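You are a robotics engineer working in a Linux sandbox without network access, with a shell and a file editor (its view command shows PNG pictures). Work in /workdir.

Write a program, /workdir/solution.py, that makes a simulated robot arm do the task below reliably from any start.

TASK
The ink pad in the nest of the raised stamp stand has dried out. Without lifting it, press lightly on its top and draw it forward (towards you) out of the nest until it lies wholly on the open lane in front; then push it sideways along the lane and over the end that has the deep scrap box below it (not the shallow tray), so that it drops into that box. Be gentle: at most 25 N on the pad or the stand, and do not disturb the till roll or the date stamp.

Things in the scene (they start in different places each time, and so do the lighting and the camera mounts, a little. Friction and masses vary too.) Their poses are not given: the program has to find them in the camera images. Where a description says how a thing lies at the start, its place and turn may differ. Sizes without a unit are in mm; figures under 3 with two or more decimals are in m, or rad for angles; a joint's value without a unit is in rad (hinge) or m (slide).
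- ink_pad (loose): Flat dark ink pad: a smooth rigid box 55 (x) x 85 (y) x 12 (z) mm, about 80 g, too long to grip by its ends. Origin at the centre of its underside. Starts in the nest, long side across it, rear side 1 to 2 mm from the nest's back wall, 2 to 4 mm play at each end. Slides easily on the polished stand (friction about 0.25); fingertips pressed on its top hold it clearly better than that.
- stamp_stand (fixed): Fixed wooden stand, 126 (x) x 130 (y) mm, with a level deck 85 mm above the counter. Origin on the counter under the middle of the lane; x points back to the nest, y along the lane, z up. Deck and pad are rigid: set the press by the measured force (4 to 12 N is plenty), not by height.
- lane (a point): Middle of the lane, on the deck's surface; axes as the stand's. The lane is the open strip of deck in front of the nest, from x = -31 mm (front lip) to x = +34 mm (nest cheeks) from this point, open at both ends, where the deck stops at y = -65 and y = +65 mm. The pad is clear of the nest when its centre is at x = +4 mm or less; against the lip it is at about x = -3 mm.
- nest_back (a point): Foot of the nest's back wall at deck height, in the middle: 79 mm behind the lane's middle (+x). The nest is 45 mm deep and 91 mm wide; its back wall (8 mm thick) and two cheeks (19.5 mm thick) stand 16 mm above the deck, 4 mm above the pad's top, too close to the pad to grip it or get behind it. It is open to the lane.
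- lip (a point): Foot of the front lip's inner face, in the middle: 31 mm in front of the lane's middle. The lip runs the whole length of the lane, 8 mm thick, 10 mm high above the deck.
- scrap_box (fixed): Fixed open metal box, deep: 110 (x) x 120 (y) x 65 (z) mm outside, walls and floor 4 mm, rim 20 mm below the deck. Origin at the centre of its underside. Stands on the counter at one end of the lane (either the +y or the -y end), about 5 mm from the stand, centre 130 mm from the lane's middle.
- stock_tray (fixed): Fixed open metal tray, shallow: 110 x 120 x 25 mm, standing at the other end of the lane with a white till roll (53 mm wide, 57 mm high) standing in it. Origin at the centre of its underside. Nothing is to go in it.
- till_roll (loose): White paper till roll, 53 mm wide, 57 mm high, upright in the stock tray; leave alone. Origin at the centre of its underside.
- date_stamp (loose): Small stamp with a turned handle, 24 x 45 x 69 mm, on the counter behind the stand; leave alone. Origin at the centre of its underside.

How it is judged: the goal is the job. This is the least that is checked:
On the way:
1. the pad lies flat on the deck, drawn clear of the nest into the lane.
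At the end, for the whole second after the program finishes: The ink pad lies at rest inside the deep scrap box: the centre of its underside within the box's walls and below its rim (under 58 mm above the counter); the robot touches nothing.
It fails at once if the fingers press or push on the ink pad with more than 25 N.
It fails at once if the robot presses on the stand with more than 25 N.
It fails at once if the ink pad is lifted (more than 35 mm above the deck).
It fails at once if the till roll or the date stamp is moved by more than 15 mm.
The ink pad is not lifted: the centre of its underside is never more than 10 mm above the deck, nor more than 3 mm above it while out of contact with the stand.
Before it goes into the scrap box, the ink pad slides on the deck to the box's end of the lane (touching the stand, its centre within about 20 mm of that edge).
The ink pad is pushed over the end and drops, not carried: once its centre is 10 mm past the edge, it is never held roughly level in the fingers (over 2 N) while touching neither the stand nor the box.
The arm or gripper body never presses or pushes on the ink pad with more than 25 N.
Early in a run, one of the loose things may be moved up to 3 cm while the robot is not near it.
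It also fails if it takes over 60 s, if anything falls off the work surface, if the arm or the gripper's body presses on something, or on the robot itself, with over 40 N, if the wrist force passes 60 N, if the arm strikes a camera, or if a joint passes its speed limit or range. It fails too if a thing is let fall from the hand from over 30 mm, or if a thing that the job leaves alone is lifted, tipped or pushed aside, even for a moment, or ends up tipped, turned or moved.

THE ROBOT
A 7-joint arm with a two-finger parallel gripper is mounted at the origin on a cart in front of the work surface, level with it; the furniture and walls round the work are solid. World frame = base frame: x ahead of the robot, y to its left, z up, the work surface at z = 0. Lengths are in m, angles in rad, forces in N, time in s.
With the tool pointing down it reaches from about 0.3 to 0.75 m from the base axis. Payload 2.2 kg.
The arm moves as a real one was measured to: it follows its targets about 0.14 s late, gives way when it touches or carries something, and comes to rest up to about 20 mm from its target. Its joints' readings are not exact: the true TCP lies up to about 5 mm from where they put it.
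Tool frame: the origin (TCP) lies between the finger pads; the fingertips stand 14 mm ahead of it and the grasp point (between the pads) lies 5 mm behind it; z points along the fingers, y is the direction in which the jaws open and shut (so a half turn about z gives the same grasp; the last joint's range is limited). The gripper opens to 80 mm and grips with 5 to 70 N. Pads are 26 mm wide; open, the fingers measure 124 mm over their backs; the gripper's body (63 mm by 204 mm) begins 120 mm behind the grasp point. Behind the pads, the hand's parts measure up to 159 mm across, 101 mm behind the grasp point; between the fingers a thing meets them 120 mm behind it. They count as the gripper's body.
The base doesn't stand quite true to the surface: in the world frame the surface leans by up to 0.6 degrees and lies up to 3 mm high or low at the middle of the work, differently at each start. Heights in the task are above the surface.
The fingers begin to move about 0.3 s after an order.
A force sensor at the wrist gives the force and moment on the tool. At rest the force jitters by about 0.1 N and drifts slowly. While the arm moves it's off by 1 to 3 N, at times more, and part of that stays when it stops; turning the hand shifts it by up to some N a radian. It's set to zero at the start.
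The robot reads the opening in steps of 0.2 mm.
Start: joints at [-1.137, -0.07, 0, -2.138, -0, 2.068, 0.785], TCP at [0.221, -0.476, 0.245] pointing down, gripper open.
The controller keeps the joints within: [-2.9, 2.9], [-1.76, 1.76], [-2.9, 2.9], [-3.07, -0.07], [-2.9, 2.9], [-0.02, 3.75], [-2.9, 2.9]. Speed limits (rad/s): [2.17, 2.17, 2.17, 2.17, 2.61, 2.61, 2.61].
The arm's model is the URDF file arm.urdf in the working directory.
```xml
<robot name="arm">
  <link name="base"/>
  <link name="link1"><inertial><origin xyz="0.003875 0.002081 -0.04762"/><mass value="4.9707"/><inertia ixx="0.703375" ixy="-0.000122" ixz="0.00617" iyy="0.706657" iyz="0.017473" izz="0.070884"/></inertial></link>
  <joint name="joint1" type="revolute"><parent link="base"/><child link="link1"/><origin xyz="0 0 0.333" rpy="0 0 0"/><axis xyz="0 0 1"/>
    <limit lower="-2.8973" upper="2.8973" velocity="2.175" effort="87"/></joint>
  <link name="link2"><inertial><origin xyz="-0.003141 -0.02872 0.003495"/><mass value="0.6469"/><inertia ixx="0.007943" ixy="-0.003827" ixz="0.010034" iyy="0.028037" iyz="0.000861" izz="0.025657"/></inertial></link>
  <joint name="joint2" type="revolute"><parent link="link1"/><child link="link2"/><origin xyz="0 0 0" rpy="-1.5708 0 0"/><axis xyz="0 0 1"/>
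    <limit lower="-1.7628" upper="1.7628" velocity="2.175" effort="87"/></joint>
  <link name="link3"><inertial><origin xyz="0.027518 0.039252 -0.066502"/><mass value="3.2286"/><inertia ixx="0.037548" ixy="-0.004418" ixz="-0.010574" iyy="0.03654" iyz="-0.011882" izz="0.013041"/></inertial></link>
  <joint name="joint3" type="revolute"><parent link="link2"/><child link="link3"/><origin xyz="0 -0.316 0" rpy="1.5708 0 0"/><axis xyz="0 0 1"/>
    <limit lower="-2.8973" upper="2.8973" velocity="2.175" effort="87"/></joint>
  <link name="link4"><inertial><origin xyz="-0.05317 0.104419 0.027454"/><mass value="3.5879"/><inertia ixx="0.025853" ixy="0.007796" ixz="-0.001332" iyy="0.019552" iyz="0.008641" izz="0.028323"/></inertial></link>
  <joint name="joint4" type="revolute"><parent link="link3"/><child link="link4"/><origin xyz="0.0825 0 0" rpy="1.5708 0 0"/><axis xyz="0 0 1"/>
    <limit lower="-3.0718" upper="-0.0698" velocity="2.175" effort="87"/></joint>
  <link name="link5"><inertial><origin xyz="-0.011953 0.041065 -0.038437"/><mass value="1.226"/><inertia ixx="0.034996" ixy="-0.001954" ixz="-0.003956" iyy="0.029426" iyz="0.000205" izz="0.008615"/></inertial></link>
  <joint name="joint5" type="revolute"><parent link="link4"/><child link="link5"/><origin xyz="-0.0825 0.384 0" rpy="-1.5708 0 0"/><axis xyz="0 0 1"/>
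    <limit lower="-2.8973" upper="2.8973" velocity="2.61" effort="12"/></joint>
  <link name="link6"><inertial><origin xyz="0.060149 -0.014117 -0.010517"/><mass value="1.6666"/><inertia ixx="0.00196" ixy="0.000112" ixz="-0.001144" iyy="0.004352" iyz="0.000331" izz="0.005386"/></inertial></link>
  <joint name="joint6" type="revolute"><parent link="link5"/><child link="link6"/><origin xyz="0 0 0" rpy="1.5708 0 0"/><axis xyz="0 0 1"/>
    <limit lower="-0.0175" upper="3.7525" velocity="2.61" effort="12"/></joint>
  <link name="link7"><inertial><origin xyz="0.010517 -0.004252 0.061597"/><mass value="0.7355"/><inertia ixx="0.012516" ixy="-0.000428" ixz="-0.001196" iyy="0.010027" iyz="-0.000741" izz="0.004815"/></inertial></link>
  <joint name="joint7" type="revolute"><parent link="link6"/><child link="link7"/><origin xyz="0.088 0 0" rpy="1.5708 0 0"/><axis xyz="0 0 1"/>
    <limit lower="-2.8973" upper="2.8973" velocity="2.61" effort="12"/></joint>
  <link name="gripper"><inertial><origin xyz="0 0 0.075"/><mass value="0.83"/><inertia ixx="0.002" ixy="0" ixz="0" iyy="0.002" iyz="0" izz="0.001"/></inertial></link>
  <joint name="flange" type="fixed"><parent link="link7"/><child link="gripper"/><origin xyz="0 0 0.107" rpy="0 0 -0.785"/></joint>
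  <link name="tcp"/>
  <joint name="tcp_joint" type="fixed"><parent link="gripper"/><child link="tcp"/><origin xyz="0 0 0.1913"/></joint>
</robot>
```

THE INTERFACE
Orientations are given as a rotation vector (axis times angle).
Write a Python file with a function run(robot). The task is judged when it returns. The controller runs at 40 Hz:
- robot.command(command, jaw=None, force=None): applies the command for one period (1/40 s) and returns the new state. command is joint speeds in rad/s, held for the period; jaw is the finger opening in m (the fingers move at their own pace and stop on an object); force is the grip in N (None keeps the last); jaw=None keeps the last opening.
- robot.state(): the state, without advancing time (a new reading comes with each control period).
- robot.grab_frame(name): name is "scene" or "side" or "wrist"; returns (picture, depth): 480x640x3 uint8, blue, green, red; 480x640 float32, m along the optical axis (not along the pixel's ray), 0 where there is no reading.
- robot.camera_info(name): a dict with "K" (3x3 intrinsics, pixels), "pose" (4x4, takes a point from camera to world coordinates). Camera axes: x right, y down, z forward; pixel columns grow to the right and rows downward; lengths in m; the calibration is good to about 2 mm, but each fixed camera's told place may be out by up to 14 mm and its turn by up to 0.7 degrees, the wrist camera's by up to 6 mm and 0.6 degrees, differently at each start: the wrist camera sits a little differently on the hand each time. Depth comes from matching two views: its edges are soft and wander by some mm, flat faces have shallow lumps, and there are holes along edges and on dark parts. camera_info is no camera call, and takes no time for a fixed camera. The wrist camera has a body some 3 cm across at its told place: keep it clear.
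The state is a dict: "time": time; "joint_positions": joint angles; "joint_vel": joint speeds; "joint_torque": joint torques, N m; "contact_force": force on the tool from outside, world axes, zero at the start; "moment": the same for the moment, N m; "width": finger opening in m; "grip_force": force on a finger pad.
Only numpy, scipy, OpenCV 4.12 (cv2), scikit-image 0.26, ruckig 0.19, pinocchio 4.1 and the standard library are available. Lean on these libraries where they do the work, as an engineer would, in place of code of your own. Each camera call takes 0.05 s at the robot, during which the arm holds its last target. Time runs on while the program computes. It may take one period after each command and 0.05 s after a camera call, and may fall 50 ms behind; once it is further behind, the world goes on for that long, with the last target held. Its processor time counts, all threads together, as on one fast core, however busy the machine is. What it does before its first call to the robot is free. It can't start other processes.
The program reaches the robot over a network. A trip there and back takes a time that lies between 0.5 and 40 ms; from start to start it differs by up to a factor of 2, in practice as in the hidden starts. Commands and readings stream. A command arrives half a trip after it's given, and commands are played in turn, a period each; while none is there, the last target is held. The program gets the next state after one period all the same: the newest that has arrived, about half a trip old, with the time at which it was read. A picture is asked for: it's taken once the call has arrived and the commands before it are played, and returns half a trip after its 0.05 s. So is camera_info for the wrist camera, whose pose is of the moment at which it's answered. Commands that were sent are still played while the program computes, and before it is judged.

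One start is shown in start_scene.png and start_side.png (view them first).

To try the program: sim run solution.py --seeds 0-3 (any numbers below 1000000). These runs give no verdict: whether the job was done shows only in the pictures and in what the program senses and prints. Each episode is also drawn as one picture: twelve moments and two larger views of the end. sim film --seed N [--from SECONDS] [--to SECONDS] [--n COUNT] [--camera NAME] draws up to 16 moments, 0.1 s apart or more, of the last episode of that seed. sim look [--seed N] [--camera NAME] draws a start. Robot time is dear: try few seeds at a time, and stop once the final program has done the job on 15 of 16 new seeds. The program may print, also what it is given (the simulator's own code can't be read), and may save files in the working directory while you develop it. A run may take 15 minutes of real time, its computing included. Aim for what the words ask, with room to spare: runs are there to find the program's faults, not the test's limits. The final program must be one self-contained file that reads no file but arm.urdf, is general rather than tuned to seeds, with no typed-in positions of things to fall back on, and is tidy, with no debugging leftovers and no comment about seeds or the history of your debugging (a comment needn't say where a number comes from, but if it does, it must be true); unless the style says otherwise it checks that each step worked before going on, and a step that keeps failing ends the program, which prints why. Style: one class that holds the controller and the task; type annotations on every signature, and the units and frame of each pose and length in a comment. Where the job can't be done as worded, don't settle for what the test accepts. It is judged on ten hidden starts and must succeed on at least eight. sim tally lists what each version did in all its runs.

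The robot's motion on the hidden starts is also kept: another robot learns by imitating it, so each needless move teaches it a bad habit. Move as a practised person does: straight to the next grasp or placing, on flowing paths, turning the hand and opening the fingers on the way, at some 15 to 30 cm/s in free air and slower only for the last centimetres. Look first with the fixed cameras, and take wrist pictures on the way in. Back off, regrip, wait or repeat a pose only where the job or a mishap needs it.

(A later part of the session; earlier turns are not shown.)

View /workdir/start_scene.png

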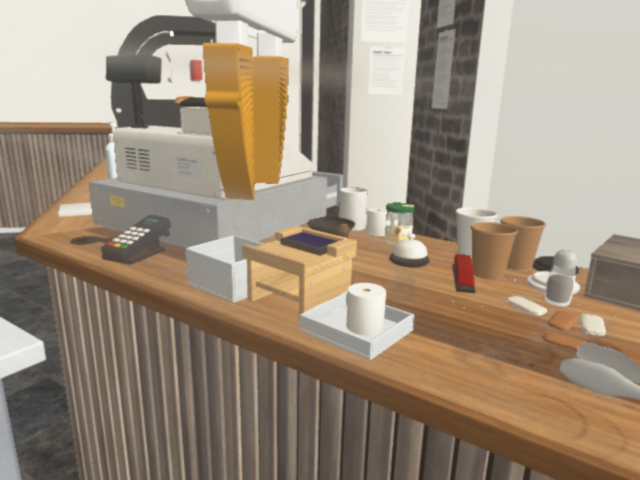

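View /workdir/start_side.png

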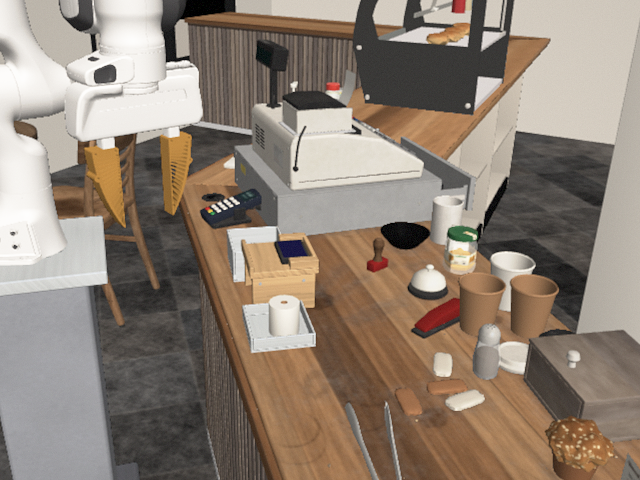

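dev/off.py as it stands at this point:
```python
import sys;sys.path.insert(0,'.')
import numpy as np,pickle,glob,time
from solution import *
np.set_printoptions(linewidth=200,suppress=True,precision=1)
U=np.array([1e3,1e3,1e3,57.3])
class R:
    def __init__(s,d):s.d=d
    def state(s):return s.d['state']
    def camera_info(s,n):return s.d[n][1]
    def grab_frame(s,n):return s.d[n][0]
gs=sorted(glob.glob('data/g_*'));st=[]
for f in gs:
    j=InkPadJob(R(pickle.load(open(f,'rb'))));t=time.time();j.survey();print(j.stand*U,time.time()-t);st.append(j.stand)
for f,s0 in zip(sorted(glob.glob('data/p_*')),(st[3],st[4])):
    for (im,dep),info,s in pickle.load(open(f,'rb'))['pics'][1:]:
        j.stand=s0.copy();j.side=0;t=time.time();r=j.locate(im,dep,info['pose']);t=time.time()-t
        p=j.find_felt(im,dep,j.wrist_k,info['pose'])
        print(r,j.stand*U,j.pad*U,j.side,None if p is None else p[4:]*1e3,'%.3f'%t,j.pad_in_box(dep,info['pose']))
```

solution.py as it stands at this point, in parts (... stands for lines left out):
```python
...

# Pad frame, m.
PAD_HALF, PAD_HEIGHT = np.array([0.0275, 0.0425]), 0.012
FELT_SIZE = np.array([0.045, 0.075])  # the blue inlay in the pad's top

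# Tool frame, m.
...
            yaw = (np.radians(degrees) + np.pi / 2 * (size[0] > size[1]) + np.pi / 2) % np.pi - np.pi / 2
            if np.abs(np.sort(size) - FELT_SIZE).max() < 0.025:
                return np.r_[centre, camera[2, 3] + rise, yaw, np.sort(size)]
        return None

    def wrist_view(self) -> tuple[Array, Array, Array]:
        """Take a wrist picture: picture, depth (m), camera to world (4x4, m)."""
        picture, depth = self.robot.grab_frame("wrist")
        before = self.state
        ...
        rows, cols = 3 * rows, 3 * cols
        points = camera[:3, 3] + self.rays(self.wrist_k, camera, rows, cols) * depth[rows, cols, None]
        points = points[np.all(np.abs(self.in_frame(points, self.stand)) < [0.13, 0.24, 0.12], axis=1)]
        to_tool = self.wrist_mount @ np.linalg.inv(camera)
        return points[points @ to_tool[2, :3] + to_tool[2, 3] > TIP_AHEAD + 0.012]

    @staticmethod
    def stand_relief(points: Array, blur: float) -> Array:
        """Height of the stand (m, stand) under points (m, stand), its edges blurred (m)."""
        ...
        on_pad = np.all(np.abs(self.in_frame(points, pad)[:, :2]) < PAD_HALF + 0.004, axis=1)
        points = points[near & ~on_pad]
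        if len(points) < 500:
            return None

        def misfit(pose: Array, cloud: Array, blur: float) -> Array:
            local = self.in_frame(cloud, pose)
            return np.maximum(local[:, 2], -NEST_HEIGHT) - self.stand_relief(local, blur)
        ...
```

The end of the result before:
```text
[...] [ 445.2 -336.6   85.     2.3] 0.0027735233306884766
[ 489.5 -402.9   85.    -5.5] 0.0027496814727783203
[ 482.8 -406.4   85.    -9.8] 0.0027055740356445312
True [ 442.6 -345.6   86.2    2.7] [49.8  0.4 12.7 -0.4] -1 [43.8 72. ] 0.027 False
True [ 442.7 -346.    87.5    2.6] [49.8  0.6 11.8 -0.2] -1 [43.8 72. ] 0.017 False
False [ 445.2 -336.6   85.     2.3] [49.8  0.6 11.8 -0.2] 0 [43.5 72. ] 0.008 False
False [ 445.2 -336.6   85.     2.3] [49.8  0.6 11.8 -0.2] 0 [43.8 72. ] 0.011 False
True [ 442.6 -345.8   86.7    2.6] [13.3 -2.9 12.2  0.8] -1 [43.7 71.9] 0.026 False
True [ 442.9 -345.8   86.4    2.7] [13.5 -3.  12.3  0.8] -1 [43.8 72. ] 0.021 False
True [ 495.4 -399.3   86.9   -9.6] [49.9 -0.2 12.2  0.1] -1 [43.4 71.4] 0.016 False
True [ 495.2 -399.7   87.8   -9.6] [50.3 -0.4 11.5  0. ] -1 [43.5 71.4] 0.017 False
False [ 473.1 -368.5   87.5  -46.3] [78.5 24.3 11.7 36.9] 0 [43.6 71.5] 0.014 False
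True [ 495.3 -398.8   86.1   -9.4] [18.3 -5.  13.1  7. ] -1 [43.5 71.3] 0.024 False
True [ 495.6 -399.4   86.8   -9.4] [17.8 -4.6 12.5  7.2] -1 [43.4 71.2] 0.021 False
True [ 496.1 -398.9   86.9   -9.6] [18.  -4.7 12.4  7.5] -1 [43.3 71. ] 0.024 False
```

```bash
cd /workdir; python3 - <<'E'
s=open('solution.py').read()
s=s.replace("np.array([0.045, 0.075])","np.array([0.044, 0.072])")
s=s.replace("""        to_tool = self.wrist_mount @ np.linalg.inv(camera)
        return points[points @ to_tool[2, :3] + to_tool[2, 3] > TIP_AHEAD + 0.012]
""","""        to_tool = self.wrist_mount @ np.linalg.inv(camera)
        x, y, z = (points @ to_tool[:3, :3].T + to_tool[:3, 3]).T
        return points[z > TIP_AHEAD + np.where(np.hypot(x, y) < 0.025, 0.008, -0.012)]
""")
s=s.replace("""            return None
        return guess
""","""            return None
        shift = np.abs(guess - self.stand)
        return guess if shift[:3].max() < 0.06 and shift[3] < 0.3 else None
""")
open('solution.py','w').write(s)
E
python3 dev/off.py | tail -12
cat > dev/go.sh <<'E'
cd /workdir; mkdir -p data/old; mv data/r_* data/old/ 2>/dev/null; cat solution.py dev/wrap.txt > dev/t.py; sim run dev/t.py --seeds $1
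E
cat > dev/log.py <<'E'
import sys;sys.path.insert(0,'.')
import numpy as np,pickle,glob,cv2,pinocchio as pin
np.set_printoptions(linewidth=220,suppress=True,precision=1,formatter={'float':'{:6.1f}'.format})
rows=[]
for f in sorted(glob.glob('data/r_*')):
    d=pickle.load(open(f,'rb'));L=d['log'];S=L[-1][8];R=pin.rpy.rpyToMatrix(0,0,S[3])
    if len(sys.argv)>1 and (sys.argv[1]=='all' or sys.argv[1] in f):
        for i in range(2,len(L),int(sys.argv[2])):
            ph,s,ref,tip,press,qr,qs,trim,_=L[i]
            print('%.2f %-5s'%(s['time'],ph[:5]),(tip-S[:3])@R*1e3,'e',(tip-L[i-2][2][0,:3])@R*1e3,'F',s['contact_force']@R,'%.1f'%press,'trim',trim*1e3)
    ims=[v[0][0] for v in d['views']];ims=[ims[0],ims[min(1,len(ims)-1)],ims[-1],d['fin'][0]]
    r=np.hstack([cv2.resize(i[40:440],None,fx=.7,fy=.7,interpolation=cv2.INTER_AREA) for i in ims]);cv2.putText(r,f[-12:-4],(5,20),0,.7,(0,255,255),2);rows.append(r)
cv2.imwrite('pics/v.png',np.vstack(rows))
E
bash dev/go.sh 3-4; python3 dev/log.py all 3
```

View /workdir/pics/v.png

```text
True [ 442.6 -345.6   86.2    2.7] [49.8  0.4 12.7 -0.4] -1 [43.8 72. ] 0.027 False
True [ 442.7 -346.    87.5    2.6] [49.8  0.6 11.8 -0.2] -1 [43.8 72. ] 0.018 False
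False [ 445.2 -336.6   85.     2.3] [49.8  0.6 11.8 -0.2] 0 [43.5 72. ] 0.014 False
True [ 442.4 -345.6   86.9    2.8] [13.5 -3.2 11.9  0.6] -1 [43.8 72. ] 0.024 False
True [ 442.6 -345.7   86.8    2.6] [13.3 -3.  12.   0.9] -1 [43.7 71.9] 0.020 False
True [ 443.1 -345.6   86.7    2.6] [13.2 -3.2 12.   0.8] -1 [43.8 72. ] 0.023 False
True [ 495.4 -399.3   86.9   -9.6] [49.9 -0.2 12.2  0.1] -1 [43.4 71.4] 0.016 False
True [ 495.2 -399.7   87.9   -9.6] [50.3 -0.4 11.5  0. ] -1 [43.5 71.4] 0.017 False
True [ 495.3 -400.    87.7   -9.5] [50.3 -0.2 11.5  0.1] -1 [43.6 71.5] 0.019 False
True [ 495.4 -399.2   86.7   -9.7] [18.1 -4.6 12.5  7.3] -1 [43.5 71.3] 0.025 False
True [ 495.7 -399.4   86.8   -9.4] [17.7 -4.6 12.5  7.2] -1 [43.4 71.2] 0.022 False
True [ 496.1 -398.9   87.    -9.6] [18.  -4.7 12.4  7.5] -1 [43.3 71. ] 0.026 False
seed 3: ran (9.53 s)
  peaks (forces smoothed over 0.04 s; joint_speed as a share of its limit): {'wrist_N': 6.72, 'joint_speed': 0.45}
  printed:
    locate True t=1.36 stand [ 445.7 -345.5   84.7    2.9] d [ 0.5 -8.6 -0.3  0.5] pad [49.8  0.6 12.7 -0.4] -1 20ms
    locate True t=5.06 stand [ 443.2 -345.4   82.5    2.7] d [-2.5  0.2  0.  -0.2] pad [-2.2 -0.4 11.8  0.1] -1 28ms
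    Done
    95153369
seed 4: ran (9.46 s)
  peaks (forces smoothed over 0.04 s; joint_speed as a share of its limit): {'wrist_N': 6.62, 'joint_speed': 0.32}
  printed:
    locate True t=1.38 stand [ 498.6 -399.3   85.7   -9.7] d [15.2  5.9  0.7  0.1] pad [49.9 -0.3 12.1  0.3] -1 24ms
    locate True t=4.97 stand [ 496.6 -399.4   89.7   -9.6] d [-1.9 -0.1  0.   0.1] pad [-2.2 -0.4 12.5 -0.2] -1 20ms
    Done
    53464496
seed 3 drawn, picture: /workdir/pics/film_10_3.png
seed 4 drawn, picture: /workdir/pics/film_10_4.png
2 run
0.18 appro [-228.5 -120.2  147.9] e [   0.0    0.0   -0.0] F [  -0.2   -0.5    0.2] 0.0 trim [   0.0    0.0   -0.0    0.0    0.0    0.0   -0.0]
0.26 appro [-227.4 -119.2  147.4] e [   0.5    0.4   -0.4] F [  -0.9   -0.4    0.2] 0.0 trim [   0.0   -0.3   -0.1   -0.4    0.0    0.4   -0.0]
0.33 appro [-224.1 -116.3  146.0] e [   1.5    1.1   -1.1] F [  -1.5   -0.7    0.1] 0.0 trim [  -0.1   -0.8   -0.4   -0.8    0.0    1.0    0.6]
0.41 appro [-217.9 -111.0  144.0] e [   2.9    1.7   -1.8] F [  -0.8   -0.5   -0.6] 0.0 trim [  -0.3   -1.6   -1.2   -1.1    0.1    1.5    2.3]
0.48 appro [-209.0 -102.9  141.5] e [   3.9    2.5   -2.2] F [  -0.7   -2.0    0.4] 0.0 trim [  -1.0   -2.4   -2.4   -1.0    0.3    1.5    5.3]
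0.56 appro [-197.9  -92.3  138.5] e [   4.5    3.3   -2.2] F [  -1.5   -0.2    0.8] 0.0 trim [  -1.9   -2.9   -3.8   -0.5    0.8    1.0    9.2]
0.63 appro [-184.5  -79.7  135.2] e [   4.5    3.9   -1.9] F [  -0.9   -0.1    1.4] 0.0 trim [  -3.1   -3.0   -5.4    0.6    1.4    0.3   13.8]
0.71 appro [-169.4  -65.9  131.5] e [   4.1    4.2   -1.2] F [  -0.8    0.6   -0.5] 0.0 trim [  -4.4   -2.6   -6.9    2.1    1.8   -0.7   18.6]
0.78 appro [-153.3  -51.7  127.6] e [   3.2    3.9   -0.4] F [  -1.5    0.6   -1.5] 0.0 trim [  -5.7   -1.6   -8.2    3.8    2.1   -1.7   23.1]
0.86 appro [-136.6  -38.2  123.4] e [   2.1    3.1    0.4] F [  -0.1    2.1   -0.6] 0.0 trim [  -6.9   -0.2   -9.2    5.6    2.2   -2.7   26.9]
0.93 appro [-120.1  -25.8  119.3] e [   0.7    2.0    1.4] F [  -1.2    0.7    0.1] 0.0 trim [  -7.7    1.5   -9.8    7.2    2.2   -3.5   29.5]
1.01 appro [-104.1  -15.2  115.2] e [  -0.5    0.6    2.2] F [  -0.8    1.4   -0.4] 0.0 trim [  -8.2    3.5   -9.9    8.7    2.1   -4.1   30.5]
1.08 appro [ -89.3   -6.7  110.3] e [  -1.8   -0.7    2.1] F [  -0.7    0.5   -1.7] 0.0 trim [  -8.3    5.7   -9.5   10.1    2.0   -4.8   29.8]
1.16 appro [ -75.4   -0.7  105.7] e [  -2.2   -2.0    1.8] F [  -0.6    1.5   -0.7] 0.0 trim [  -7.9    7.6   -8.8   11.4    1.6   -5.4   27.4]
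1.23 appro [ -62.7    2.5  101.5] e [  -2.0   -3.4    1.4] F [  -1.3    1.3    0.1] 0.0 trim [  -7.2    8.7   -7.8   11.8    0.9   -5.7   23.6]
1.31 appro [ -51.6    3.3   97.4] e [  -1.5   -4.8    0.8] F [  -0.7    0.5    0.1] 0.0 trim [  -6.1    8.6   -6.8   11.0    0.1   -5.6   18.8]
1.43 touch [ -35.2    3.1   90.7] e [   5.4   -5.5   -2.8] F [  -0.3    0.4    0.3] 0.0 trim [  -5.3    7.8   -6.1    9.8   -0.4   -5.4   15.8]
1.51 touch [ -27.2    3.2   86.9] e [   4.4   -5.4   -3.5] F [  -1.7   -0.2   -0.7] 0.0 trim [  -5.3    7.8   -6.1    9.8   -0.4   -5.4   15.8]
1.58 touch [ -19.3    2.8   83.1] e [   2.8   -5.5   -3.7] F [  -2.3    0.1    0.4] 0.0 trim [  -5.3    7.8   -6.1    9.8   -0.4   -5.4   15.8]
1.66 touch [ -10.6    2.1   78.5] e [   1.5   -5.8   -3.5] F [  -2.0    0.8    0.5] 0.0 trim [  -4.9    4.2   -5.6    6.6   -0.1   -4.9   12.4]
1.73 touch [  -0.9    1.4   72.9] e [   0.7   -5.8   -3.1] F [  -0.6   -0.5    0.8] 0.0 trim [  -4.1   -0.7   -4.9    2.2    0.5   -4.2    7.8]
1.81 touch [   9.5    0.9   66.4] e [   0.3   -5.3   -2.5] F [  -1.1   -0.3   -0.4] 0.0 trim [  -3.3   -4.8   -4.1   -1.6    1.0   -3.6    3.9]
1.88 touch [  19.7    0.7   59.3] e [   0.1   -4.4   -1.9] F [  -1.4   -0.2   -1.2] 0.0 trim [  -2.6   -8.1   -3.4   -4.7    1.5   -3.1    0.8]
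1.96 touch [  29.3    0.6   52.2] e [  -0.1   -3.2   -1.1] F [  -0.4   -0.6   -0.4] 0.0 trim [  -2.1  -10.4   -2.7   -7.0    1.8   -2.8   -1.5]
2.03 touch [  37.4    0.5   45.5] e [  -0.3   -2.1   -0.3] F [  -1.6    0.4   -0.3] 0.0 trim [  -1.9  -11.9   -2.1   -8.6    2.1   -2.4   -3.1]
2.11 touch [  43.6    0.5   39.7] e [  -0.7   -1.3    0.5] F [  -1.6    0.5   -0.1] 0.0 trim [  -2.0  -12.4   -1.5   -9.4    2.1   -2.0   -4.0]
2.18 touch [  47.7    0.4   35.1] e [  -1.1   -0.6    1.2] F [  -1.0    0.1   -0.7] 0.0 trim [  -2.1  -12.2   -0.8   -9.6    2.0   -1.5   -4.3]
2.26 touch [  49.7    0.4   31.7] e [  -1.6   -0.2    1.6] F [  -0.5    0.4   -0.8] 0.0 trim [  -2.3  -11.3   -0.3   -9.2    1.7   -1.1   -4.1]
2.33 touch [  50.3    0.4   29.3] e [  -1.9   -0.1    1.8] F [  -1.2    0.5   -0.5] 0.0 trim [  -2.3   -9.9    0.2   -8.4    1.3   -0.6   -3.6]
2.41 touch [  50.6    0.2   27.4] e [  -1.7   -0.2    1.9] F [  -1.5   -0.1    0.5] 0.0 trim [  -2.2   -8.5    0.6   -7.5    0.8   -0.1   -2.9]
2.48 touch [  50.8    0.2   25.5] e [  -1.5   -0.3    1.7] F [  -1.4   -0.2   -0.3] 0.0 trim [  -2.1   -7.1    0.9   -6.8    0.4    0.5   -2.1]
2.56 touch [  50.7    0.3   23.2] e [  -1.5   -0.1    1.4] F [  -1.5    0.3    0.0] 0.0 trim [  -1.9   -5.9    1.2   -6.0    0.0    0.9   -1.3]
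2.63 touch [  50.7    0.5   20.9] e [  -1.5    0.1    1.0] F [  -1.1    0.3   -0.3] 0.0 trim [  -1.7   -4.7    1.3   -5.1   -0.3    1.0   -0.6]
2.71 touch [  50.8    0.7   18.7] e [  -1.4    0.3    0.6] F [  -1.5    0.2   -0.4] 0.0 trim [  -1.4   -3.6    1.4   -4.0   -0.5    1.0   -0.0]
2.78 touch [  51.1    0.9   16.5] e [  -1.2    0.4    0.3] F [  -1.5    0.0   -0.2] 0.0 trim [  -1.2   -2.6    1.4   -2.8   -0.6    0.8    0.4]
2.86 touch [  51.4    1.0   14.4] e [  -0.8    0.5    0.1] F [  -1.2   -0.0   -0.1] 0.0 trim [  -0.9   -1.8    1.3   -1.8   -0.7    0.5    0.6]
2.93 touch [  51.7    0.9   12.6] e [  -0.5    0.5    0.2] F [  -2.9    1.5    7.3] 0.0 trim [  -0.7   -1.3    1.0   -1.0   -0.7    0.3    0.7]
3.01 draw_ [  51.8    0.8   12.8] e [   0.1   -0.1    0.2] F [  -1.9    0.3    4.8] 5.9 trim [  -0.7   -1.3    1.0   -1.0   -0.7    0.3    0.7]
3.08 draw_ [  51.7    0.9   12.6] e [   0.1    0.0   -0.0] F [  -1.8    0.2    6.4] 5.9 trim [  -0.6   -1.3    0.9   -1.0   -0.6    0.2    0.6]
3.16 draw_ [  51.6    0.9   12.7] e [   0.8   -0.0    0.0] F [  -0.5    0.3    5.5] 5.6 trim [  -0.4   -1.4    0.7   -1.1   -0.4    0.1    0.4]
3.23 draw_ [  51.2    0.9   12.7] e [   2.3    0.0    0.1] F [   0.4   -0.2    5.0] 5.6 trim [  -0.6   -1.8    0.4   -1.7    0.0    0.0   -0.1]
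3.31 draw_ [  49.6    1.0   12.6] e [   3.7    0.2    0.0] F [   0.8   -0.0    5.6] 5.7 trim [  -1.0   -2.6    0.1   -2.5    0.6   -0.7   -1.0]
3.38 draw_ [  45.9    1.2   12.6] e [   4.3    0.4   -0.0] F [   0.4   -0.1    5.4] 5.6 trim [  -1.6   -3.5   -0.3   -3.5    1.0   -1.8   -1.9]
3.46 draw_ [  40.1    1.3   12.5] e [   3.8    0.5   -0.1] F [   0.2    0.3    5.2] 5.7 trim [  -2.1   -4.4   -0.8   -4.5    1.0   -3.0   -2.5]
3.53 draw_ [  32.9    1.1   12.4] e [   2.6    0.5   -0.2] F [   0.1    0.6    5.1] 5.7 trim [  -2.4   -5.1   -1.3   -5.2    0.7   -4.1   -2.7]
3.61 draw_ [  25.2    0.8   12.3] e [   1.2    0.3   -0.3] F [  -0.3    0.2    5.0] 5.7 trim [  -2.4   -5.5   -1.8   -5.5    0.3   -4.9   -2.6]
3.68 draw_ [  17.8    0.7   12.2] e [   0.0    0.2   -0.4] F [   0.3    0.1    5.5] 5.8 trim [  -2.1   -5.5   -2.1   -5.4   -0.1   -5.3   -2.2]
3.76 draw_ [  11.2    0.6   12.2] e [  -0.7    0.3   -0.4] F [  -0.2    0.2    5.2] 5.8 trim [  -1.7   -5.2   -2.4   -5.0   -0.5   -5.6   -1.6]
3.83 draw_ [   6.1    0.7   12.1] e [  -0.9    0.4   -0.5] F [  -0.1    0.4    4.9] 5.9 trim [  -1.3   -4.8   -2.7   -4.3   -0.8   -5.7   -1.2]
3.91 draw_ [   2.5    0.8   12.0] e [  -0.6    0.6   -0.5] F [  -0.3    0.5    5.0] 6.1 trim [  -0.9   -4.4   -2.9   -3.7   -0.9   -5.8   -0.9]
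3.98 draw_ [   0.4    0.9   12.0] e [  -0.1    0.8   -0.6] F [  -0.3   -0.0    5.2] 6.1 trim [  -0.8   -4.0   -3.1   -3.3   -1.0   -5.7   -1.0]
4.06 draw_ [  -0.4    1.0   12.0] e [   0.6    0.8   -0.6] F [  -0.1    0.0    5.3] 6.2 trim [  -0.9   -3.9   -3.3   -3.1   -0.9   -5.6   -1.2]
4.13 draw_ [  -0.5    1.0   12.0] e [   1.0    0.8   -0.6] F [   0.1    0.1    5.3] 6.2 trim [  -1.1   -4.0   -3.5   -3.3   -0.8   -5.4   -1.7]
4.21 hop_b [  -0.3    0.7   12.5] e [   0.2   -0.2    0.5] F [  -1.0    1.0    0.9] 0.0 trim [  -1.1   -4.0   -3.5   -3.3   -0.8   -5.4   -1.7]
4.28 hop_b [  -0.3    0.2   13.3] e [   0.2   -0.6    1.1] F [  -1.2    0.4   -0.1] 0.0 trim [  -1.1   -3.8   -3.5   -3.4   -0.8   -5.4   -1.7]
4.36 hop_b [  -1.1    0.2   14.3] e [  -0.6   -0.3    1.2] F [  -1.4   -0.6   -0.5] 0.0 trim [  -1.1   -3.3   -3.3   -3.3   -0.7   -5.3   -1.7]
4.43 hop_b [  -2.3    1.0   16.5] e [  -1.8   -0.1    1.0] F [  -1.7   -0.1   -0.3] 0.0 trim [  -1.2   -2.5   -3.1   -3.0   -0.5   -4.8   -1.9]
4.51 hop_b [  -3.0    2.2   19.7] e [  -2.5   -0.8    0.7] F [  -1.5   -0.2   -0.1] 0.0 trim [  -1.2   -1.8   -2.7   -2.9   -0.0   -3.5   -2.0]
4.58 hop_b [  -3.1    5.5   22.7] e [  -2.6   -0.4    0.1] F [  -1.5   -0.9    0.4] 0.0 trim [  -1.0   -1.4   -2.3   -3.0    0.5   -2.0   -1.9]
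4.66 hop_b [  -2.5   12.9   25.0] e [  -2.2    0.8   -0.6] F [  -1.3   -0.9    0.4] 0.0 trim [  -0.7   -1.2   -2.0   -2.9    0.8   -0.6   -1.6]
4.73 hop_b [  -2.2   24.2   26.4] e [  -2.1    2.3   -1.3] F [  -1.3   -0.0   -0.4] 0.0 trim [  -0.5   -1.0   -2.1   -2.5    0.9    0.6   -1.6]
4.81 hop_b [  -1.3   36.6   27.0] e [  -1.4    2.8   -1.6] F [  -1.3    0.8   -0.6] 0.0 trim [  -0.6   -0.9   -2.4   -1.8    1.0    1.7   -2.1]
4.88 hop_b [  -0.4   47.5   26.8] e [  -0.9    2.2   -1.6] F [  -1.4    1.7   -0.2] 0.0 trim [  -0.9   -0.8   -2.8   -0.9    1.1    2.2   -2.8]
4.96 hop_b [  -0.1   54.8   26.2] e [  -0.8    0.9   -1.2] F [  -1.5    1.6   -0.4] 0.0 trim [  -1.2   -0.7   -2.9    0.1    1.3    1.9   -3.5]
5.03 hop_b [  -0.2   57.6   25.2] e [  -1.0   -0.7   -0.7] F [  -1.4    1.2   -0.3] 0.0 trim [  -1.4   -0.6   -2.7    1.0    1.6    1.2   -3.9]
5.16 push_ [  -0.2   57.9   23.8] e [  -1.1   -1.1   -0.2] F [  -1.4   -0.2   -0.1] 0.0 trim [  -1.4   -0.5   -2.5    1.2    1.7    0.9   -4.0]
5.23 push_ [  -0.1   58.1   22.6] e [  -1.0   -1.0    0.8] F [  -1.5   -0.2    0.3] 0.0 trim [  -1.4   -0.5   -2.5    1.2    1.7    0.9   -4.0]
5.31 push_ [  -0.0   58.3   19.6] e [  -0.6   -0.8    1.1] F [  -1.1   -0.1    0.1] 0.0 trim [  -1.4   -0.5   -2.5    1.2    1.7    0.9   -4.0]
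5.38 push_ [  -0.0   58.4   15.3] e [  -0.1   -0.7    1.2] F [  -0.9    0.1    0.1] 0.0 trim [  -1.3    0.3   -2.2    1.6    1.2    0.6   -3.3]
5.46 push_ [  -0.2   58.3   10.8] e [   0.4   -0.7    1.1] F [  -1.3    0.4   -0.3] 0.0 trim [  -1.1    1.0   -2.1    1.9    0.7    0.3   -2.8]
5.53 push_ [  -0.3   57.6    7.5] e [   0.6   -0.7    1.0] F [  -1.1    0.6   -0.6] 0.0 trim [  -1.0    1.4   -2.0    1.9    0.2    0.1   -2.4]
5.61 push_ [  -0.8   56.8    5.6] e [   0.3   -0.4    0.5] F [  -1.3    0.3   -0.3] 0.0 trim [  -1.1    1.7   -1.8    1.8   -0.2   -0.2   -2.0]
5.68 push_ [  -1.1   55.5    4.8] e [   0.1   -0.1   -0.2] F [  -1.6    0.4   -0.2] 0.0 trim [  -1.3    1.8   -1.5    1.9   -0.4   -0.5   -1.8]
5.76 push_ [  -0.8   53.6    4.7] e [   0.4   -0.4   -0.3] F [  -1.1    0.6    0.1] 0.0 trim [  -1.5    1.7   -1.2    2.0   -0.6   -0.9   -2.0]
5.83 push_ [  -0.7   50.9    4.8] e [   0.5   -0.8   -0.2] F [  -1.2    0.4   -0.4] 0.0 trim [  -1.7    1.4   -1.0    1.9   -0.6   -1.4   -2.1]
5.91 push_ [  -0.7   47.1    5.2] e [   0.4   -1.3    0.2] F [  -1.8    1.5   -0.1] 0.0 trim [  -1.6    1.0   -0.8    1.4   -0.7   -1.6   -1.9]
5.98 push_ [  -0.9   42.5    5.4] e [   0.3   -1.6    0.4] F [  -1.6    1.2    0.2] 0.0 trim [  -1.4    0.5   -0.6    0.5   -0.7   -1.3   -1.6]
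6.06 push_ [  -1.0   36.5    5.6] e [   0.2   -1.8    0.6] F [  -1.9    0.6    0.3] 0.0 trim [  -1.0   -0.0   -0.4   -0.6   -0.8   -0.6   -1.1]
6.13 push_ [  -1.1   29.1    5.7] e [   0.1   -1.9    0.7] F [  -1.3    0.5   -0.0] 0.0 trim [  -0.6   -0.6   -0.2   -1.8   -0.9    0.2   -0.5]
6.21 push_ [  -1.1   20.4    5.6] e [   0.0   -2.0    0.6] F [  -1.8    0.2    0.4] 0.0 trim [  -0.3   -1.1    0.0   -3.0   -0.9    1.0    0.2]
6.28 push_ [  -1.1   10.4    5.6] e [   0.0   -2.0    0.6] F [  -1.4    1.3    0.1] 0.0 trim [   0.1   -1.6    0.3   -4.2   -0.9    1.7    0.8]
6.36 push_ [  -1.1   -0.6    5.6] e [   0.1   -1.9    0.6] F [  -1.2    1.5   -0.3] 0.0 trim [   0.3   -2.2    0.6   -5.5   -0.9    2.5    1.4]
6.43 push_ [  -0.9  -12.4    5.6] e [   0.2   -1.8    0.6] F [  -1.1    0.6   -0.3] 0.0 trim [   0.6   -2.7    0.8   -6.7   -0.9    3.1    2.0]
6.51 push_ [  -0.8  -24.7    5.6] e [   0.4   -1.5    0.6] F [  -1.6    0.3    0.6] 0.0 trim [   0.7   -3.2    1.0   -7.8   -0.8    3.7    2.5]
6.58 push_ [  -0.5  -36.0    5.5] e [   0.7   -0.3    0.5] F [  -1.6   -0.5    0.2] 0.0 trim [   0.8   -3.7    1.2   -8.9   -0.9    4.3    2.9]
6.66 push_ [  -0.0  -43.4    5.5] e [   1.1    1.2    0.5] F [  -1.5   -0.2   -0.9] 0.0 trim [   0.6   -3.8    1.1   -9.4   -0.9    4.8    2.9]
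6.73 push_ [   0.4  -46.6    7.3] e [   1.5    2.0    0.7] F [  -1.1    0.1   -0.7] 0.0 trim [   0.2   -3.6    0.7   -9.5   -0.9    5.2    2.5]
6.81 push_ [   0.4  -47.8   11.2] e [   1.5    1.7    0.2] F [  -1.1    0.4   -0.2] 0.0 trim [  -0.2   -3.2    0.2   -9.4   -0.8    5.4    1.8]
6.88 push_ [  -0.1  -48.3   16.4] e [   1.0    1.2   -0.7] F [  -1.4    0.1   -1.4] 0.0 trim [  -0.8   -3.3   -0.2   -9.3   -0.2    5.4    0.8]
6.96 push_ [  -0.7  -48.6   23.5] e [   0.5    0.9   -0.7] F [  -1.3    0.8   -0.8] 0.0 trim [  -1.4   -3.6   -0.3   -9.3    0.5    5.2   -0.3]
7.03 push_ [  -1.3  -48.8   32.7] e [  -0.1    0.7   -0.3] F [  -1.2   -0.3   -0.8] 0.0 trim [  -2.1   -3.7   -0.1   -9.1    1.1    5.1   -1.1]
7.11 push_ [  -1.9  -49.1   42.6] e [  -0.7    0.4    0.2] F [  -0.8    0.5   -0.2] 0.0 trim [  -2.8   -3.4    0.4   -8.8    1.5    5.2   -1.7]
7.18 push_ [  -2.4  -49.2   51.6] e [  -1.2    0.3    0.4] F [  -1.4    0.3    0.2] 0.0 trim [  -3.5   -2.9    1.2   -8.3    1.7    5.5   -1.9]
7.26 push_ [  -2.6  -49.2   58.1] e [  -1.4    0.3    0.1] F [  -1.4    0.1    0.3] 0.0 trim [  -4.2   -2.2    2.0   -7.6    1.8    5.7   -2.0]
7.33 push_ [  -2.6  -49.1   61.3] e [  -1.4    0.4   -0.6] F [  -1.9    0.1    0.7] 0.0 trim [  -4.8   -1.5    2.8   -6.6    1.9    5.5   -2.0]
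0.17 appro [-259.2 -122.0  140.7] e [   0.0    0.0    0.0] F [   0.0   -0.2   -0.1] 0.0 trim [   0.0    0.0   -0.0    0.0    0.0   -0.0   -0.0]
0.25 appro [-258.2 -121.1  140.5] e [   0.4    0.5   -0.1] F [  -0.7   -0.8    0.7] 0.0 trim [   0.0   -0.3   -0.1   -0.4    0.0    0.4   -0.0]
0.33 appro [-254.9 -118.2  139.6] e [   1.2    1.5   -0.3] F [  -1.3   -0.6    0.0] 0.0 trim [  -0.0   -0.5   -0.5   -0.7    0.0    1.0    0.3]
0.40 appro [-248.6 -113.3  138.1] e [   2.4    2.5   -0.6] F [  -1.6   -0.5    0.7] 0.0 trim [  -0.3   -0.7   -1.3   -0.8    0.1    1.5    1.4]
0.47 appro [-239.4 -106.2  135.8] e [   3.4    3.4   -0.9] F [  -0.4    0.1   -0.2] 0.0 trim [  -0.9   -0.8   -2.4   -0.6    0.3    1.6    3.4]
0.55 appro [-227.5  -97.1  133.0] e [   4.0    4.1   -1.0] F [  -1.0   -0.9   -0.7] 0.0 trim [  -1.8   -0.7   -3.9    0.0    0.7    1.3    6.0]
0.62 appro [-213.2  -86.6  129.6] e [   4.1    4.4   -0.9] F [   0.5   -1.1    0.1] 0.0 trim [  -3.0   -0.4   -5.5    0.9    1.2    0.7    9.1]
0.70 appro [-197.1  -75.0  125.6] e [   3.7    4.4   -0.8] F [  -0.0   -1.2    0.1] 0.0 trim [  -4.3    0.0   -7.0    2.0    1.8   -0.2   12.4]
0.78 appro [-180.0  -63.0  121.0] e [   2.7    4.0   -0.8] F [   0.6    0.1    0.3] 0.0 trim [  -5.6    0.7   -8.3    3.4    2.3   -1.4   15.5]
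0.85 appro [-161.8  -51.4  116.5] e [   1.8    3.0   -0.4] F [   1.3    0.6   -0.2] 0.0 trim [  -6.6    1.6   -9.2    4.9    2.6   -2.7   18.3]
0.93 appro [-143.1  -40.8  112.1] e [   1.2    1.6    0.2] F [   2.5    0.6   -0.9] 0.0 trim [  -7.3    2.4   -9.7    6.1    2.5   -3.7   20.3]
1.00 appro [-125.2  -32.1  107.7] e [   0.6   -0.4    0.7] F [   2.5   -0.7   -0.9] 0.0 trim [  -7.6    2.8   -9.8    6.6    2.0   -4.3   21.6]
1.07 appro [-108.5  -25.3  103.1] e [  -0.0   -2.6    0.9] F [   3.3    0.5    1.0] 0.0 trim [  -7.4    2.8   -9.5    6.2    1.4   -4.4   21.6]
1.15 appro [ -93.4  -20.3   98.5] e [  -0.5   -4.5    0.6] F [   3.0    0.1    0.7] 0.0 trim [  -6.8    2.2   -8.8    4.9    1.0   -4.2   20.3]
1.23 appro [ -80.3  -17.0   94.0] e [  -0.8   -5.8    0.0] F [   3.5   -0.4    0.0] 0.0 trim [  -6.0    0.9   -7.8    3.0    0.8   -3.7   17.8]
1.30 appro [ -68.9  -15.1   89.9] e [  -0.9   -6.4   -0.6] F [   3.1   -0.1    0.2] 0.0 trim [  -5.0   -1.0   -6.6    0.6    0.7   -3.0   14.3]
1.38 appro [ -58.7  -14.1   86.1] e [  -0.6   -6.2   -1.2] F [   3.7   -0.6   -0.7] 0.0 trim [  -4.0   -3.2   -5.4   -2.0    0.6   -2.4   11.0]
1.50 touch [ -44.0  -12.7   80.6] e [   5.0   -4.8   -3.6] F [   3.4   -0.8   -1.1] 0.0 trim [  -4.0   -3.2   -5.4   -2.0    0.6   -2.4   11.0]
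1.57 touch [ -36.7  -12.0   77.7] e [   3.1   -4.2   -3.3] F [   2.6   -1.3    0.1] 0.0 trim [  -4.0   -3.2   -5.4   -2.0    0.6   -2.4   11.0]
1.65 touch [ -28.6  -11.6   74.6] e [   1.4   -4.0   -2.5] F [   2.1   -1.6    0.5] 0.0 trim [  -4.1   -4.4   -5.0   -3.1    0.7   -2.3    9.8]
1.73 touch [ -19.2  -11.0   70.7] e [   0.3   -3.9   -1.6] F [   2.8   -1.8   -0.2] 0.0 trim [  -4.2   -7.1   -4.0   -5.9    1.1   -1.9    6.2]
1.80 touch [  -8.7  -10.0   65.9] e [  -0.2   -3.5   -0.8] F [   3.0   -1.3    0.2] 0.0 trim [  -4.2   -9.0   -3.0   -7.9    1.3   -1.4    3.0]
1.88 touch [   2.4   -8.5   60.1] e [  -0.4   -2.9   -0.3] F [   3.5   -0.8   -0.4] 0.0 trim [  -4.1  -10.1   -2.1   -9.3    1.5   -1.1    0.5]
1.95 touch [  13.3   -6.7   53.7] e [  -0.5   -2.1    0.0] F [   2.7   -0.9    0.9] 0.0 trim [  -4.1  -10.8   -1.3  -10.3    1.7   -0.7   -1.4]
2.02 touch [  23.6   -4.9   47.0] e [  -0.6   -1.4    0.2] F [   2.8   -0.8    0.2] 0.0 trim [  -4.2  -11.0   -0.6  -10.9    1.7   -0.5   -2.8]
2.10 touch [  32.5   -3.3   40.6] e [  -0.7   -0.9    0.3] F [   3.2   -1.2    0.2] 0.0 trim [  -4.3  -11.1   -0.0  -11.1    1.7   -0.2   -3.7]
2.17 touch [  39.7   -2.0   34.8] e [  -1.0   -0.5    0.3] F [   3.2   -0.7    0.3] 0.0 trim [  -4.5  -10.9    0.5  -11.2    1.6    0.2   -4.1]
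2.25 touch [  44.9   -1.1   29.9] e [  -1.3   -0.4    0.4] F [   3.2   -0.9   -0.3] 0.0 trim [  -4.5  -10.6    0.8  -11.0    1.4    0.7   -4.1]
2.33 touch [  48.2   -0.8   26.1] e [  -1.4   -0.5    0.5] F [   3.2   -0.3   -0.2] 0.0 trim [  -4.3  -10.0    1.0  -10.5    1.1    1.0   -3.9]
2.40 touch [  49.8   -0.6   23.3] e [  -1.7   -0.6    0.6] F [   3.3   -1.0   -0.6] 0.0 trim [  -4.0   -9.3    1.1   -9.8    0.9    1.2   -3.3]
2.48 touch [  50.2   -0.7   21.3] e [  -1.7   -0.7    0.6] F [   2.7   -1.0    0.1] 0.0 trim [  -3.4   -8.4    1.1   -8.8    0.5    1.2   -2.6]
2.55 touch [  50.5   -0.7   19.6] e [  -1.3   -0.7    0.9] F [   2.8   -0.9   -0.1] 0.0 trim [  -2.7   -7.6    1.0   -7.9    0.3    1.3   -1.8]
2.62 touch [  50.7   -0.6   17.8] e [  -1.2   -0.6    1.0] F [   2.7   -1.0    0.2] 0.0 trim [  -2.1   -6.8    0.8   -7.1    0.0    1.3   -1.1]
2.70 touch [  50.7   -0.2   15.9] e [  -1.2   -0.2    0.9] F [   2.8   -1.1   -0.1] 0.0 trim [  -1.4   -5.9    0.6   -6.2   -0.2    1.3   -0.5]
2.77 touch [  50.7    0.2   13.9] e [  -1.1    0.2    0.8] F [   2.6   -0.7    0.1] 0.0 trim [  -0.8   -5.0    0.2   -5.1   -0.4    1.1   -0.1]
2.85 touch [  50.9    0.4   12.0] e [  -0.9    0.4    0.8] F [   1.4   -0.2    5.8] 0.0 trim [  -0.3   -4.0   -0.2   -3.9   -0.4    0.9    0.2]
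2.92 draw_ [  51.1    0.4   12.1] e [   0.1   -0.1    0.1] F [   2.8   -0.5    4.9] 6.0 trim [  -0.3   -4.0   -0.2   -3.9   -0.4    0.9    0.2]
3.00 draw_ [  51.0    0.4   11.9] e [   0.2   -0.0   -0.2] F [   2.6   -0.9    6.9] 6.1 trim [  -0.1   -3.9   -0.4   -3.8   -0.2    0.7    0.2]
3.08 draw_ [  50.8    0.4   12.0] e [   0.8   -0.0   -0.1] F [   4.5   -0.9    5.6] 5.8 trim [   0.2   -4.0   -0.8   -3.8    0.1    0.5    0.0]
3.15 draw_ [  50.4    0.5   12.0] e [   2.2    0.0   -0.1] F [   5.0   -0.8    5.9] 5.9 trim [   0.2   -4.3   -1.1   -4.1    0.5    0.0   -0.3]
3.23 draw_ [  48.4    0.6   11.9] e [   3.4    0.1   -0.1] F [   5.6   -0.6    5.7] 5.9 trim [  -0.1   -4.9   -1.4   -4.7    1.1   -1.2   -0.9]
3.30 draw_ [  44.4    1.0   12.0] e [   3.6    0.5   -0.1] F [   5.5   -0.8    6.3] 5.9 trim [  -0.6   -5.5   -1.6   -5.4    1.7   -2.8   -1.7]
3.38 draw_ [  38.6    1.3   12.0] e [   3.1    0.8   -0.1] F [   5.5   -0.1    5.8] 5.8 trim [  -1.2   -6.1   -1.8   -5.9    2.1   -4.5   -2.4]
3.45 draw_ [  31.5    1.4   12.0] e [   2.0    0.8   -0.0] F [   5.8   -1.0    5.6] 5.8 trim [  -1.7   -6.4   -1.9   -6.0    2.1   -6.0   -2.7]
3.52 draw_ [  23.9    1.3   12.0] e [   0.8    0.7   -0.0] F [   4.1   -0.9    5.6] 5.9 trim [  -1.9   -6.4   -2.0   -5.8    1.8   -7.2   -2.7]
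3.60 draw_ [  16.7    1.1   12.0] e [  -0.2    0.5    0.0] F [   4.8   -0.1    5.6] 6.0 trim [  -1.9   -6.1   -2.1   -5.1    1.5   -8.1   -2.6]
3.67 draw_ [  10.3    1.1   12.0] e [  -0.8    0.4    0.0] F [   3.8   -0.9    5.1] 6.1 trim [  -1.8   -5.5   -2.1   -4.2    1.1   -8.7   -2.3]
3.75 draw_ [   5.1    1.1   12.0] e [  -0.9    0.4    0.0] F [   4.3   -0.8    6.0] 6.2 trim [  -1.6   -4.9   -2.2   -3.2    0.8   -9.1   -2.0]
3.83 draw_ [   1.5    1.2   12.0] e [  -0.7    0.5    0.0] F [   4.3   -0.8    5.7] 6.1 trim [  -1.4   -4.3   -2.3   -2.3    0.6   -9.4   -1.9]
3.90 draw_ [  -0.6    1.3   12.0] e [  -0.1    0.5    0.1] F [   3.9   -0.8    5.1] 6.2 trim [  -1.3   -4.0   -2.4   -1.8    0.5   -9.4   -1.8]
3.98 draw_ [  -1.5    1.3   12.0] e [   0.5    0.6    0.0] F [   4.3   -1.0    5.6] 6.3 trim [  -1.4   -4.0   -2.5   -1.7    0.5   -9.3   -2.0]
4.05 draw_ [  -1.5    1.3   12.0] e [   0.9    0.6    0.0] F [   4.7   -1.0    5.7] 6.4 trim [  -1.6   -4.2   -2.6   -2.2    0.6   -9.0   -2.3]
4.12 hop_b [  -1.3    1.1   12.6] e [   0.3   -0.2    0.6] F [   3.3   -0.2    0.6] 0.0 trim [  -1.6   -4.2   -2.6   -2.2    0.6   -9.0   -2.3]
4.20 hop_b [  -1.2    0.8   13.5] e [   0.3   -0.4    1.3] F [   3.2   -0.9   -0.0] 0.0 trim [  -1.6   -4.0   -2.6   -2.2    0.6   -9.0   -2.3]
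4.28 hop_b [  -2.3    0.8   14.5] e [  -0.8   -0.1    1.3] F [   3.0   -1.0   -0.8] 0.0 trim [  -1.5   -3.5   -2.7   -2.2    0.7   -8.8   -2.4]
4.35 hop_b [  -3.7    1.5   16.6] e [  -2.2    0.0    1.1] F [   2.6   -1.2   -0.8] 0.0 trim [  -1.4   -2.7   -2.7   -1.9    0.9   -7.9   -2.5]
4.42 hop_b [  -4.3    2.7   19.8] e [  -2.8   -0.6    0.8] F [   3.1   -1.4    0.1] 0.0 trim [  -1.2   -1.9   -2.6   -1.6    1.2   -6.2   -2.4]
4.50 hop_b [  -4.2    5.8   22.9] e [  -2.7   -0.5    0.3] F [   2.8   -2.0   -0.2] 0.0 trim [  -0.8   -1.4   -2.4   -1.7    1.4   -4.2   -2.0]
4.58 hop_b [  -3.5   13.1   25.3] e [  -2.2    0.6   -0.3] F [   2.8   -1.4    0.1] 0.0 trim [  -0.6   -1.2   -2.3   -1.8    1.6   -2.4   -1.7]
4.65 hop_b [  -3.0   24.3   26.7] e [  -2.0    2.0   -1.0] F [   3.6   -1.2    0.0] 0.0 trim [  -0.7   -1.1   -2.3   -1.8    1.7   -0.6   -1.8]
4.72 hop_b [  -1.8   36.7   27.2] e [  -1.3    2.5   -1.3] F [   3.5   -0.7   -0.0] 0.0 trim [  -1.1   -1.2   -2.4   -1.6    1.8    0.9   -2.4]
4.80 hop_b [  -0.8   47.6   26.9] e [  -0.7    1.9   -1.5] F [   3.3   -0.3    0.8] 0.0 trim [  -1.7   -1.3   -2.4   -1.2    2.0    1.7   -3.2]
4.88 hop_b [  -0.4   54.9   26.0] e [  -0.6    0.5   -1.4] F [   3.4    1.1    0.6] 0.0 trim [  -2.4   -1.4   -2.2   -0.6    2.2    1.6   -4.1]
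4.95 hop_b [  -0.3   57.6   24.8] e [  -0.7   -1.0   -1.0] F [   2.8    0.2    0.0] 0.0 trim [  -2.8   -1.5   -1.7   -0.1    2.4    1.0   -4.5]
5.08 push_ [  -0.6   58.1   23.3] e [  -1.0   -1.3   -0.7] F [   2.8   -0.5   -0.2] 0.0 trim [  -2.9   -1.6   -1.5    0.1    2.4    0.8   -4.5]
5.16 push_ [  -0.6   58.3   22.1] e [  -1.0   -1.1    0.3] F [   2.9   -0.8    0.3] 0.0 trim [  -2.9   -1.6   -1.5    0.1    2.4    0.8   -4.5]
5.23 push_ [  -0.6   58.6   19.2] e [  -0.7   -0.9    0.7] F [   3.3   -1.2   -0.1] 0.0 trim [  -2.9   -1.6   -1.5    0.1    2.4    0.8   -4.5]
5.31 push_ [  -0.6   58.7   14.9] e [  -0.4   -0.8    0.8] F [   2.9   -0.6    0.1] 0.0 trim [  -2.8   -0.9   -1.0    0.6    1.8    0.5   -3.8]
5.38 push_ [  -0.7   58.3   10.5] e [  -0.1   -0.8    0.9] F [   2.4   -0.6   -0.3] 0.0 trim [  -2.7   -0.3   -0.7    1.0    1.2    0.2   -3.1]
5.46 push_ [  -0.8   57.5    7.3] e [   0.2   -0.8    0.8] F [   3.1   -1.0   -0.4] 0.0 trim [  -2.6    0.1   -0.4    1.2    0.6    0.0   -2.4]
5.53 push_ [  -1.2   56.5    5.6] e [   0.0   -0.6    0.5] F [   3.1   -0.9   -0.7] 0.0 trim [  -2.7    0.4    0.0    1.1    0.2   -0.2   -2.0]
5.61 push_ [  -1.5   55.4    4.9] e [  -0.2   -0.3   -0.1] F [   2.9   -0.5   -0.1] 0.0 trim [  -2.9    0.6    0.4    1.3   -0.1   -0.4   -1.8]
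5.68 push_ [  -1.1   53.6    4.7] e [   0.1   -0.4   -0.3] F [   3.0   -0.3    0.1] 0.0 trim [  -3.0    0.7    0.7    1.6   -0.3   -0.8   -1.8]
5.76 push_ [  -0.9   50.9    4.9] e [   0.3   -0.8   -0.1] F [   3.1   -0.3    0.1] 0.0 trim [  -2.9    0.6    0.7    1.7   -0.4   -1.3   -1.7]
5.83 push_ [  -0.9   47.1    5.2] e [   0.3   -1.3    0.2] F [   3.1   -0.6    0.3] 0.0 trim [  -2.5    0.3    0.7    1.4   -0.5   -1.5   -1.5]
5.91 push_ [  -1.0   42.4    5.4] e [   0.2   -1.7    0.4] F [   2.5   -0.4   -0.1] 0.0 trim [  -2.1    0.0    0.7    0.8   -0.6   -1.3   -1.1]
5.98 push_ [  -1.1   36.4    5.6] e [   0.2   -1.8    0.6] F [   3.1   -0.4    0.0] 0.0 trim [  -1.5   -0.4    0.7   -0.1   -0.6   -0.8   -0.6]
6.06 push_ [  -1.1   29.1    5.6] e [   0.1   -1.9    0.6] F [   3.3    0.2   -0.4] 0.0 trim [  -1.0   -0.8    0.6   -1.2   -0.7   -0.2   -0.0]
6.13 push_ [  -1.1   20.5    5.6] e [   0.1   -1.9    0.6] F [   2.9    0.2   -0.3] 0.0 trim [  -0.4   -1.2    0.7   -2.3   -0.8    0.5    0.6]
6.21 push_ [  -1.1   10.6    5.7] e [   0.2   -1.9    0.7] F [   3.2    0.5    0.2] 0.0 trim [  -0.0   -1.6    0.8   -3.3   -0.9    1.2    1.3]
6.28 push_ [  -1.0   -0.4    5.7] e [   0.2   -1.8    0.7] F [   1.9   -0.7    0.3] 0.0 trim [   0.4   -2.0    1.0   -4.4   -1.0    1.9    2.0]
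6.36 push_ [  -0.9  -12.2    5.8] e [   0.3   -1.6    0.8] F [   1.9   -0.5    0.2] 0.0 trim [   0.6   -2.4    1.2   -5.5   -1.2    2.5    2.7]
6.43 push_ [  -0.8  -24.5    5.8] e [   0.4   -1.3    0.8] F [   2.3   -0.8   -0.6] 0.0 trim [   0.9   -2.8    1.3   -6.6   -1.3    3.1    3.3]
6.51 push_ [  -0.6  -35.7    5.7] e [   0.6   -0.1    0.7] F [   2.9   -1.5   -0.5] 0.0 trim [   1.0   -3.1    1.4   -7.5   -1.4    3.7    3.7]
6.58 push_ [  -0.2  -43.1    5.8] e [   1.0    1.6    0.8] F [   2.5   -1.9   -0.8] 0.0 trim [   0.8   -3.1    1.2   -8.0   -1.5    4.2    3.8]
6.66 push_ [   0.2  -46.2    7.5] e [   1.4    2.4    1.0] F [   2.2   -1.3   -0.5] 0.0 trim [   0.4   -2.8    0.8   -8.1   -1.4    4.6    3.3]
6.73 push_ [   0.4  -47.4   11.4] e [   1.6    2.1    0.4] F [   2.9   -0.1   -0.3] 0.0 trim [  -0.1   -2.5    0.3   -8.1   -1.2    4.9    2.5]
6.81 push_ [   0.0  -48.1   16.5] e [   1.2    1.4   -0.6] F [   2.2   -0.5   -1.3] 0.0 trim [  -0.7   -2.7   -0.0   -8.3   -0.7    4.9    1.5]
6.88 push_ [  -0.5  -48.6   23.6] e [   0.7    0.9   -0.7] F [   3.2   -0.3   -0.7] 0.0 trim [  -1.4   -3.1   -0.1   -8.5    0.2    4.8    0.4]
6.96 push_ [  -1.1  -49.1   32.6] e [   0.2    0.4   -0.4] F [   3.4   -0.9    0.1] 0.0 trim [  -2.2   -3.4    0.1   -8.6    0.9    4.7   -0.6]
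7.03 push_ [  -1.7  -49.4   42.5] e [  -0.5    0.1    0.1] F [   2.9   -1.0    0.1] 0.0 trim [  -3.0   -3.4    0.7   -8.6    1.4    4.9   -1.3]
7.11 push_ [  -2.2  -49.6   51.5] e [  -1.0   -0.1    0.2] F [   2.5   -1.0    0.1] 0.0 trim [  -3.8   -3.1    1.5   -8.4    1.7    5.1   -1.7]
7.18 push_ [  -2.5  -49.7   57.9] e [  -1.2   -0.2   -0.1] F [   3.3   -1.0    0.9] 0.0 trim [  -4.6   -2.6    2.4   -7.9    1.8    5.2   -1.8]
7.26 push_ [  -2.5  -49.6   61.1] e [  -1.3   -0.1   -0.8] F [   2.8   -0.7    1.1] 0.0 trim [  -5.2   -2.2    3.3   -7.2    2.0    5.1   -1.9]
```

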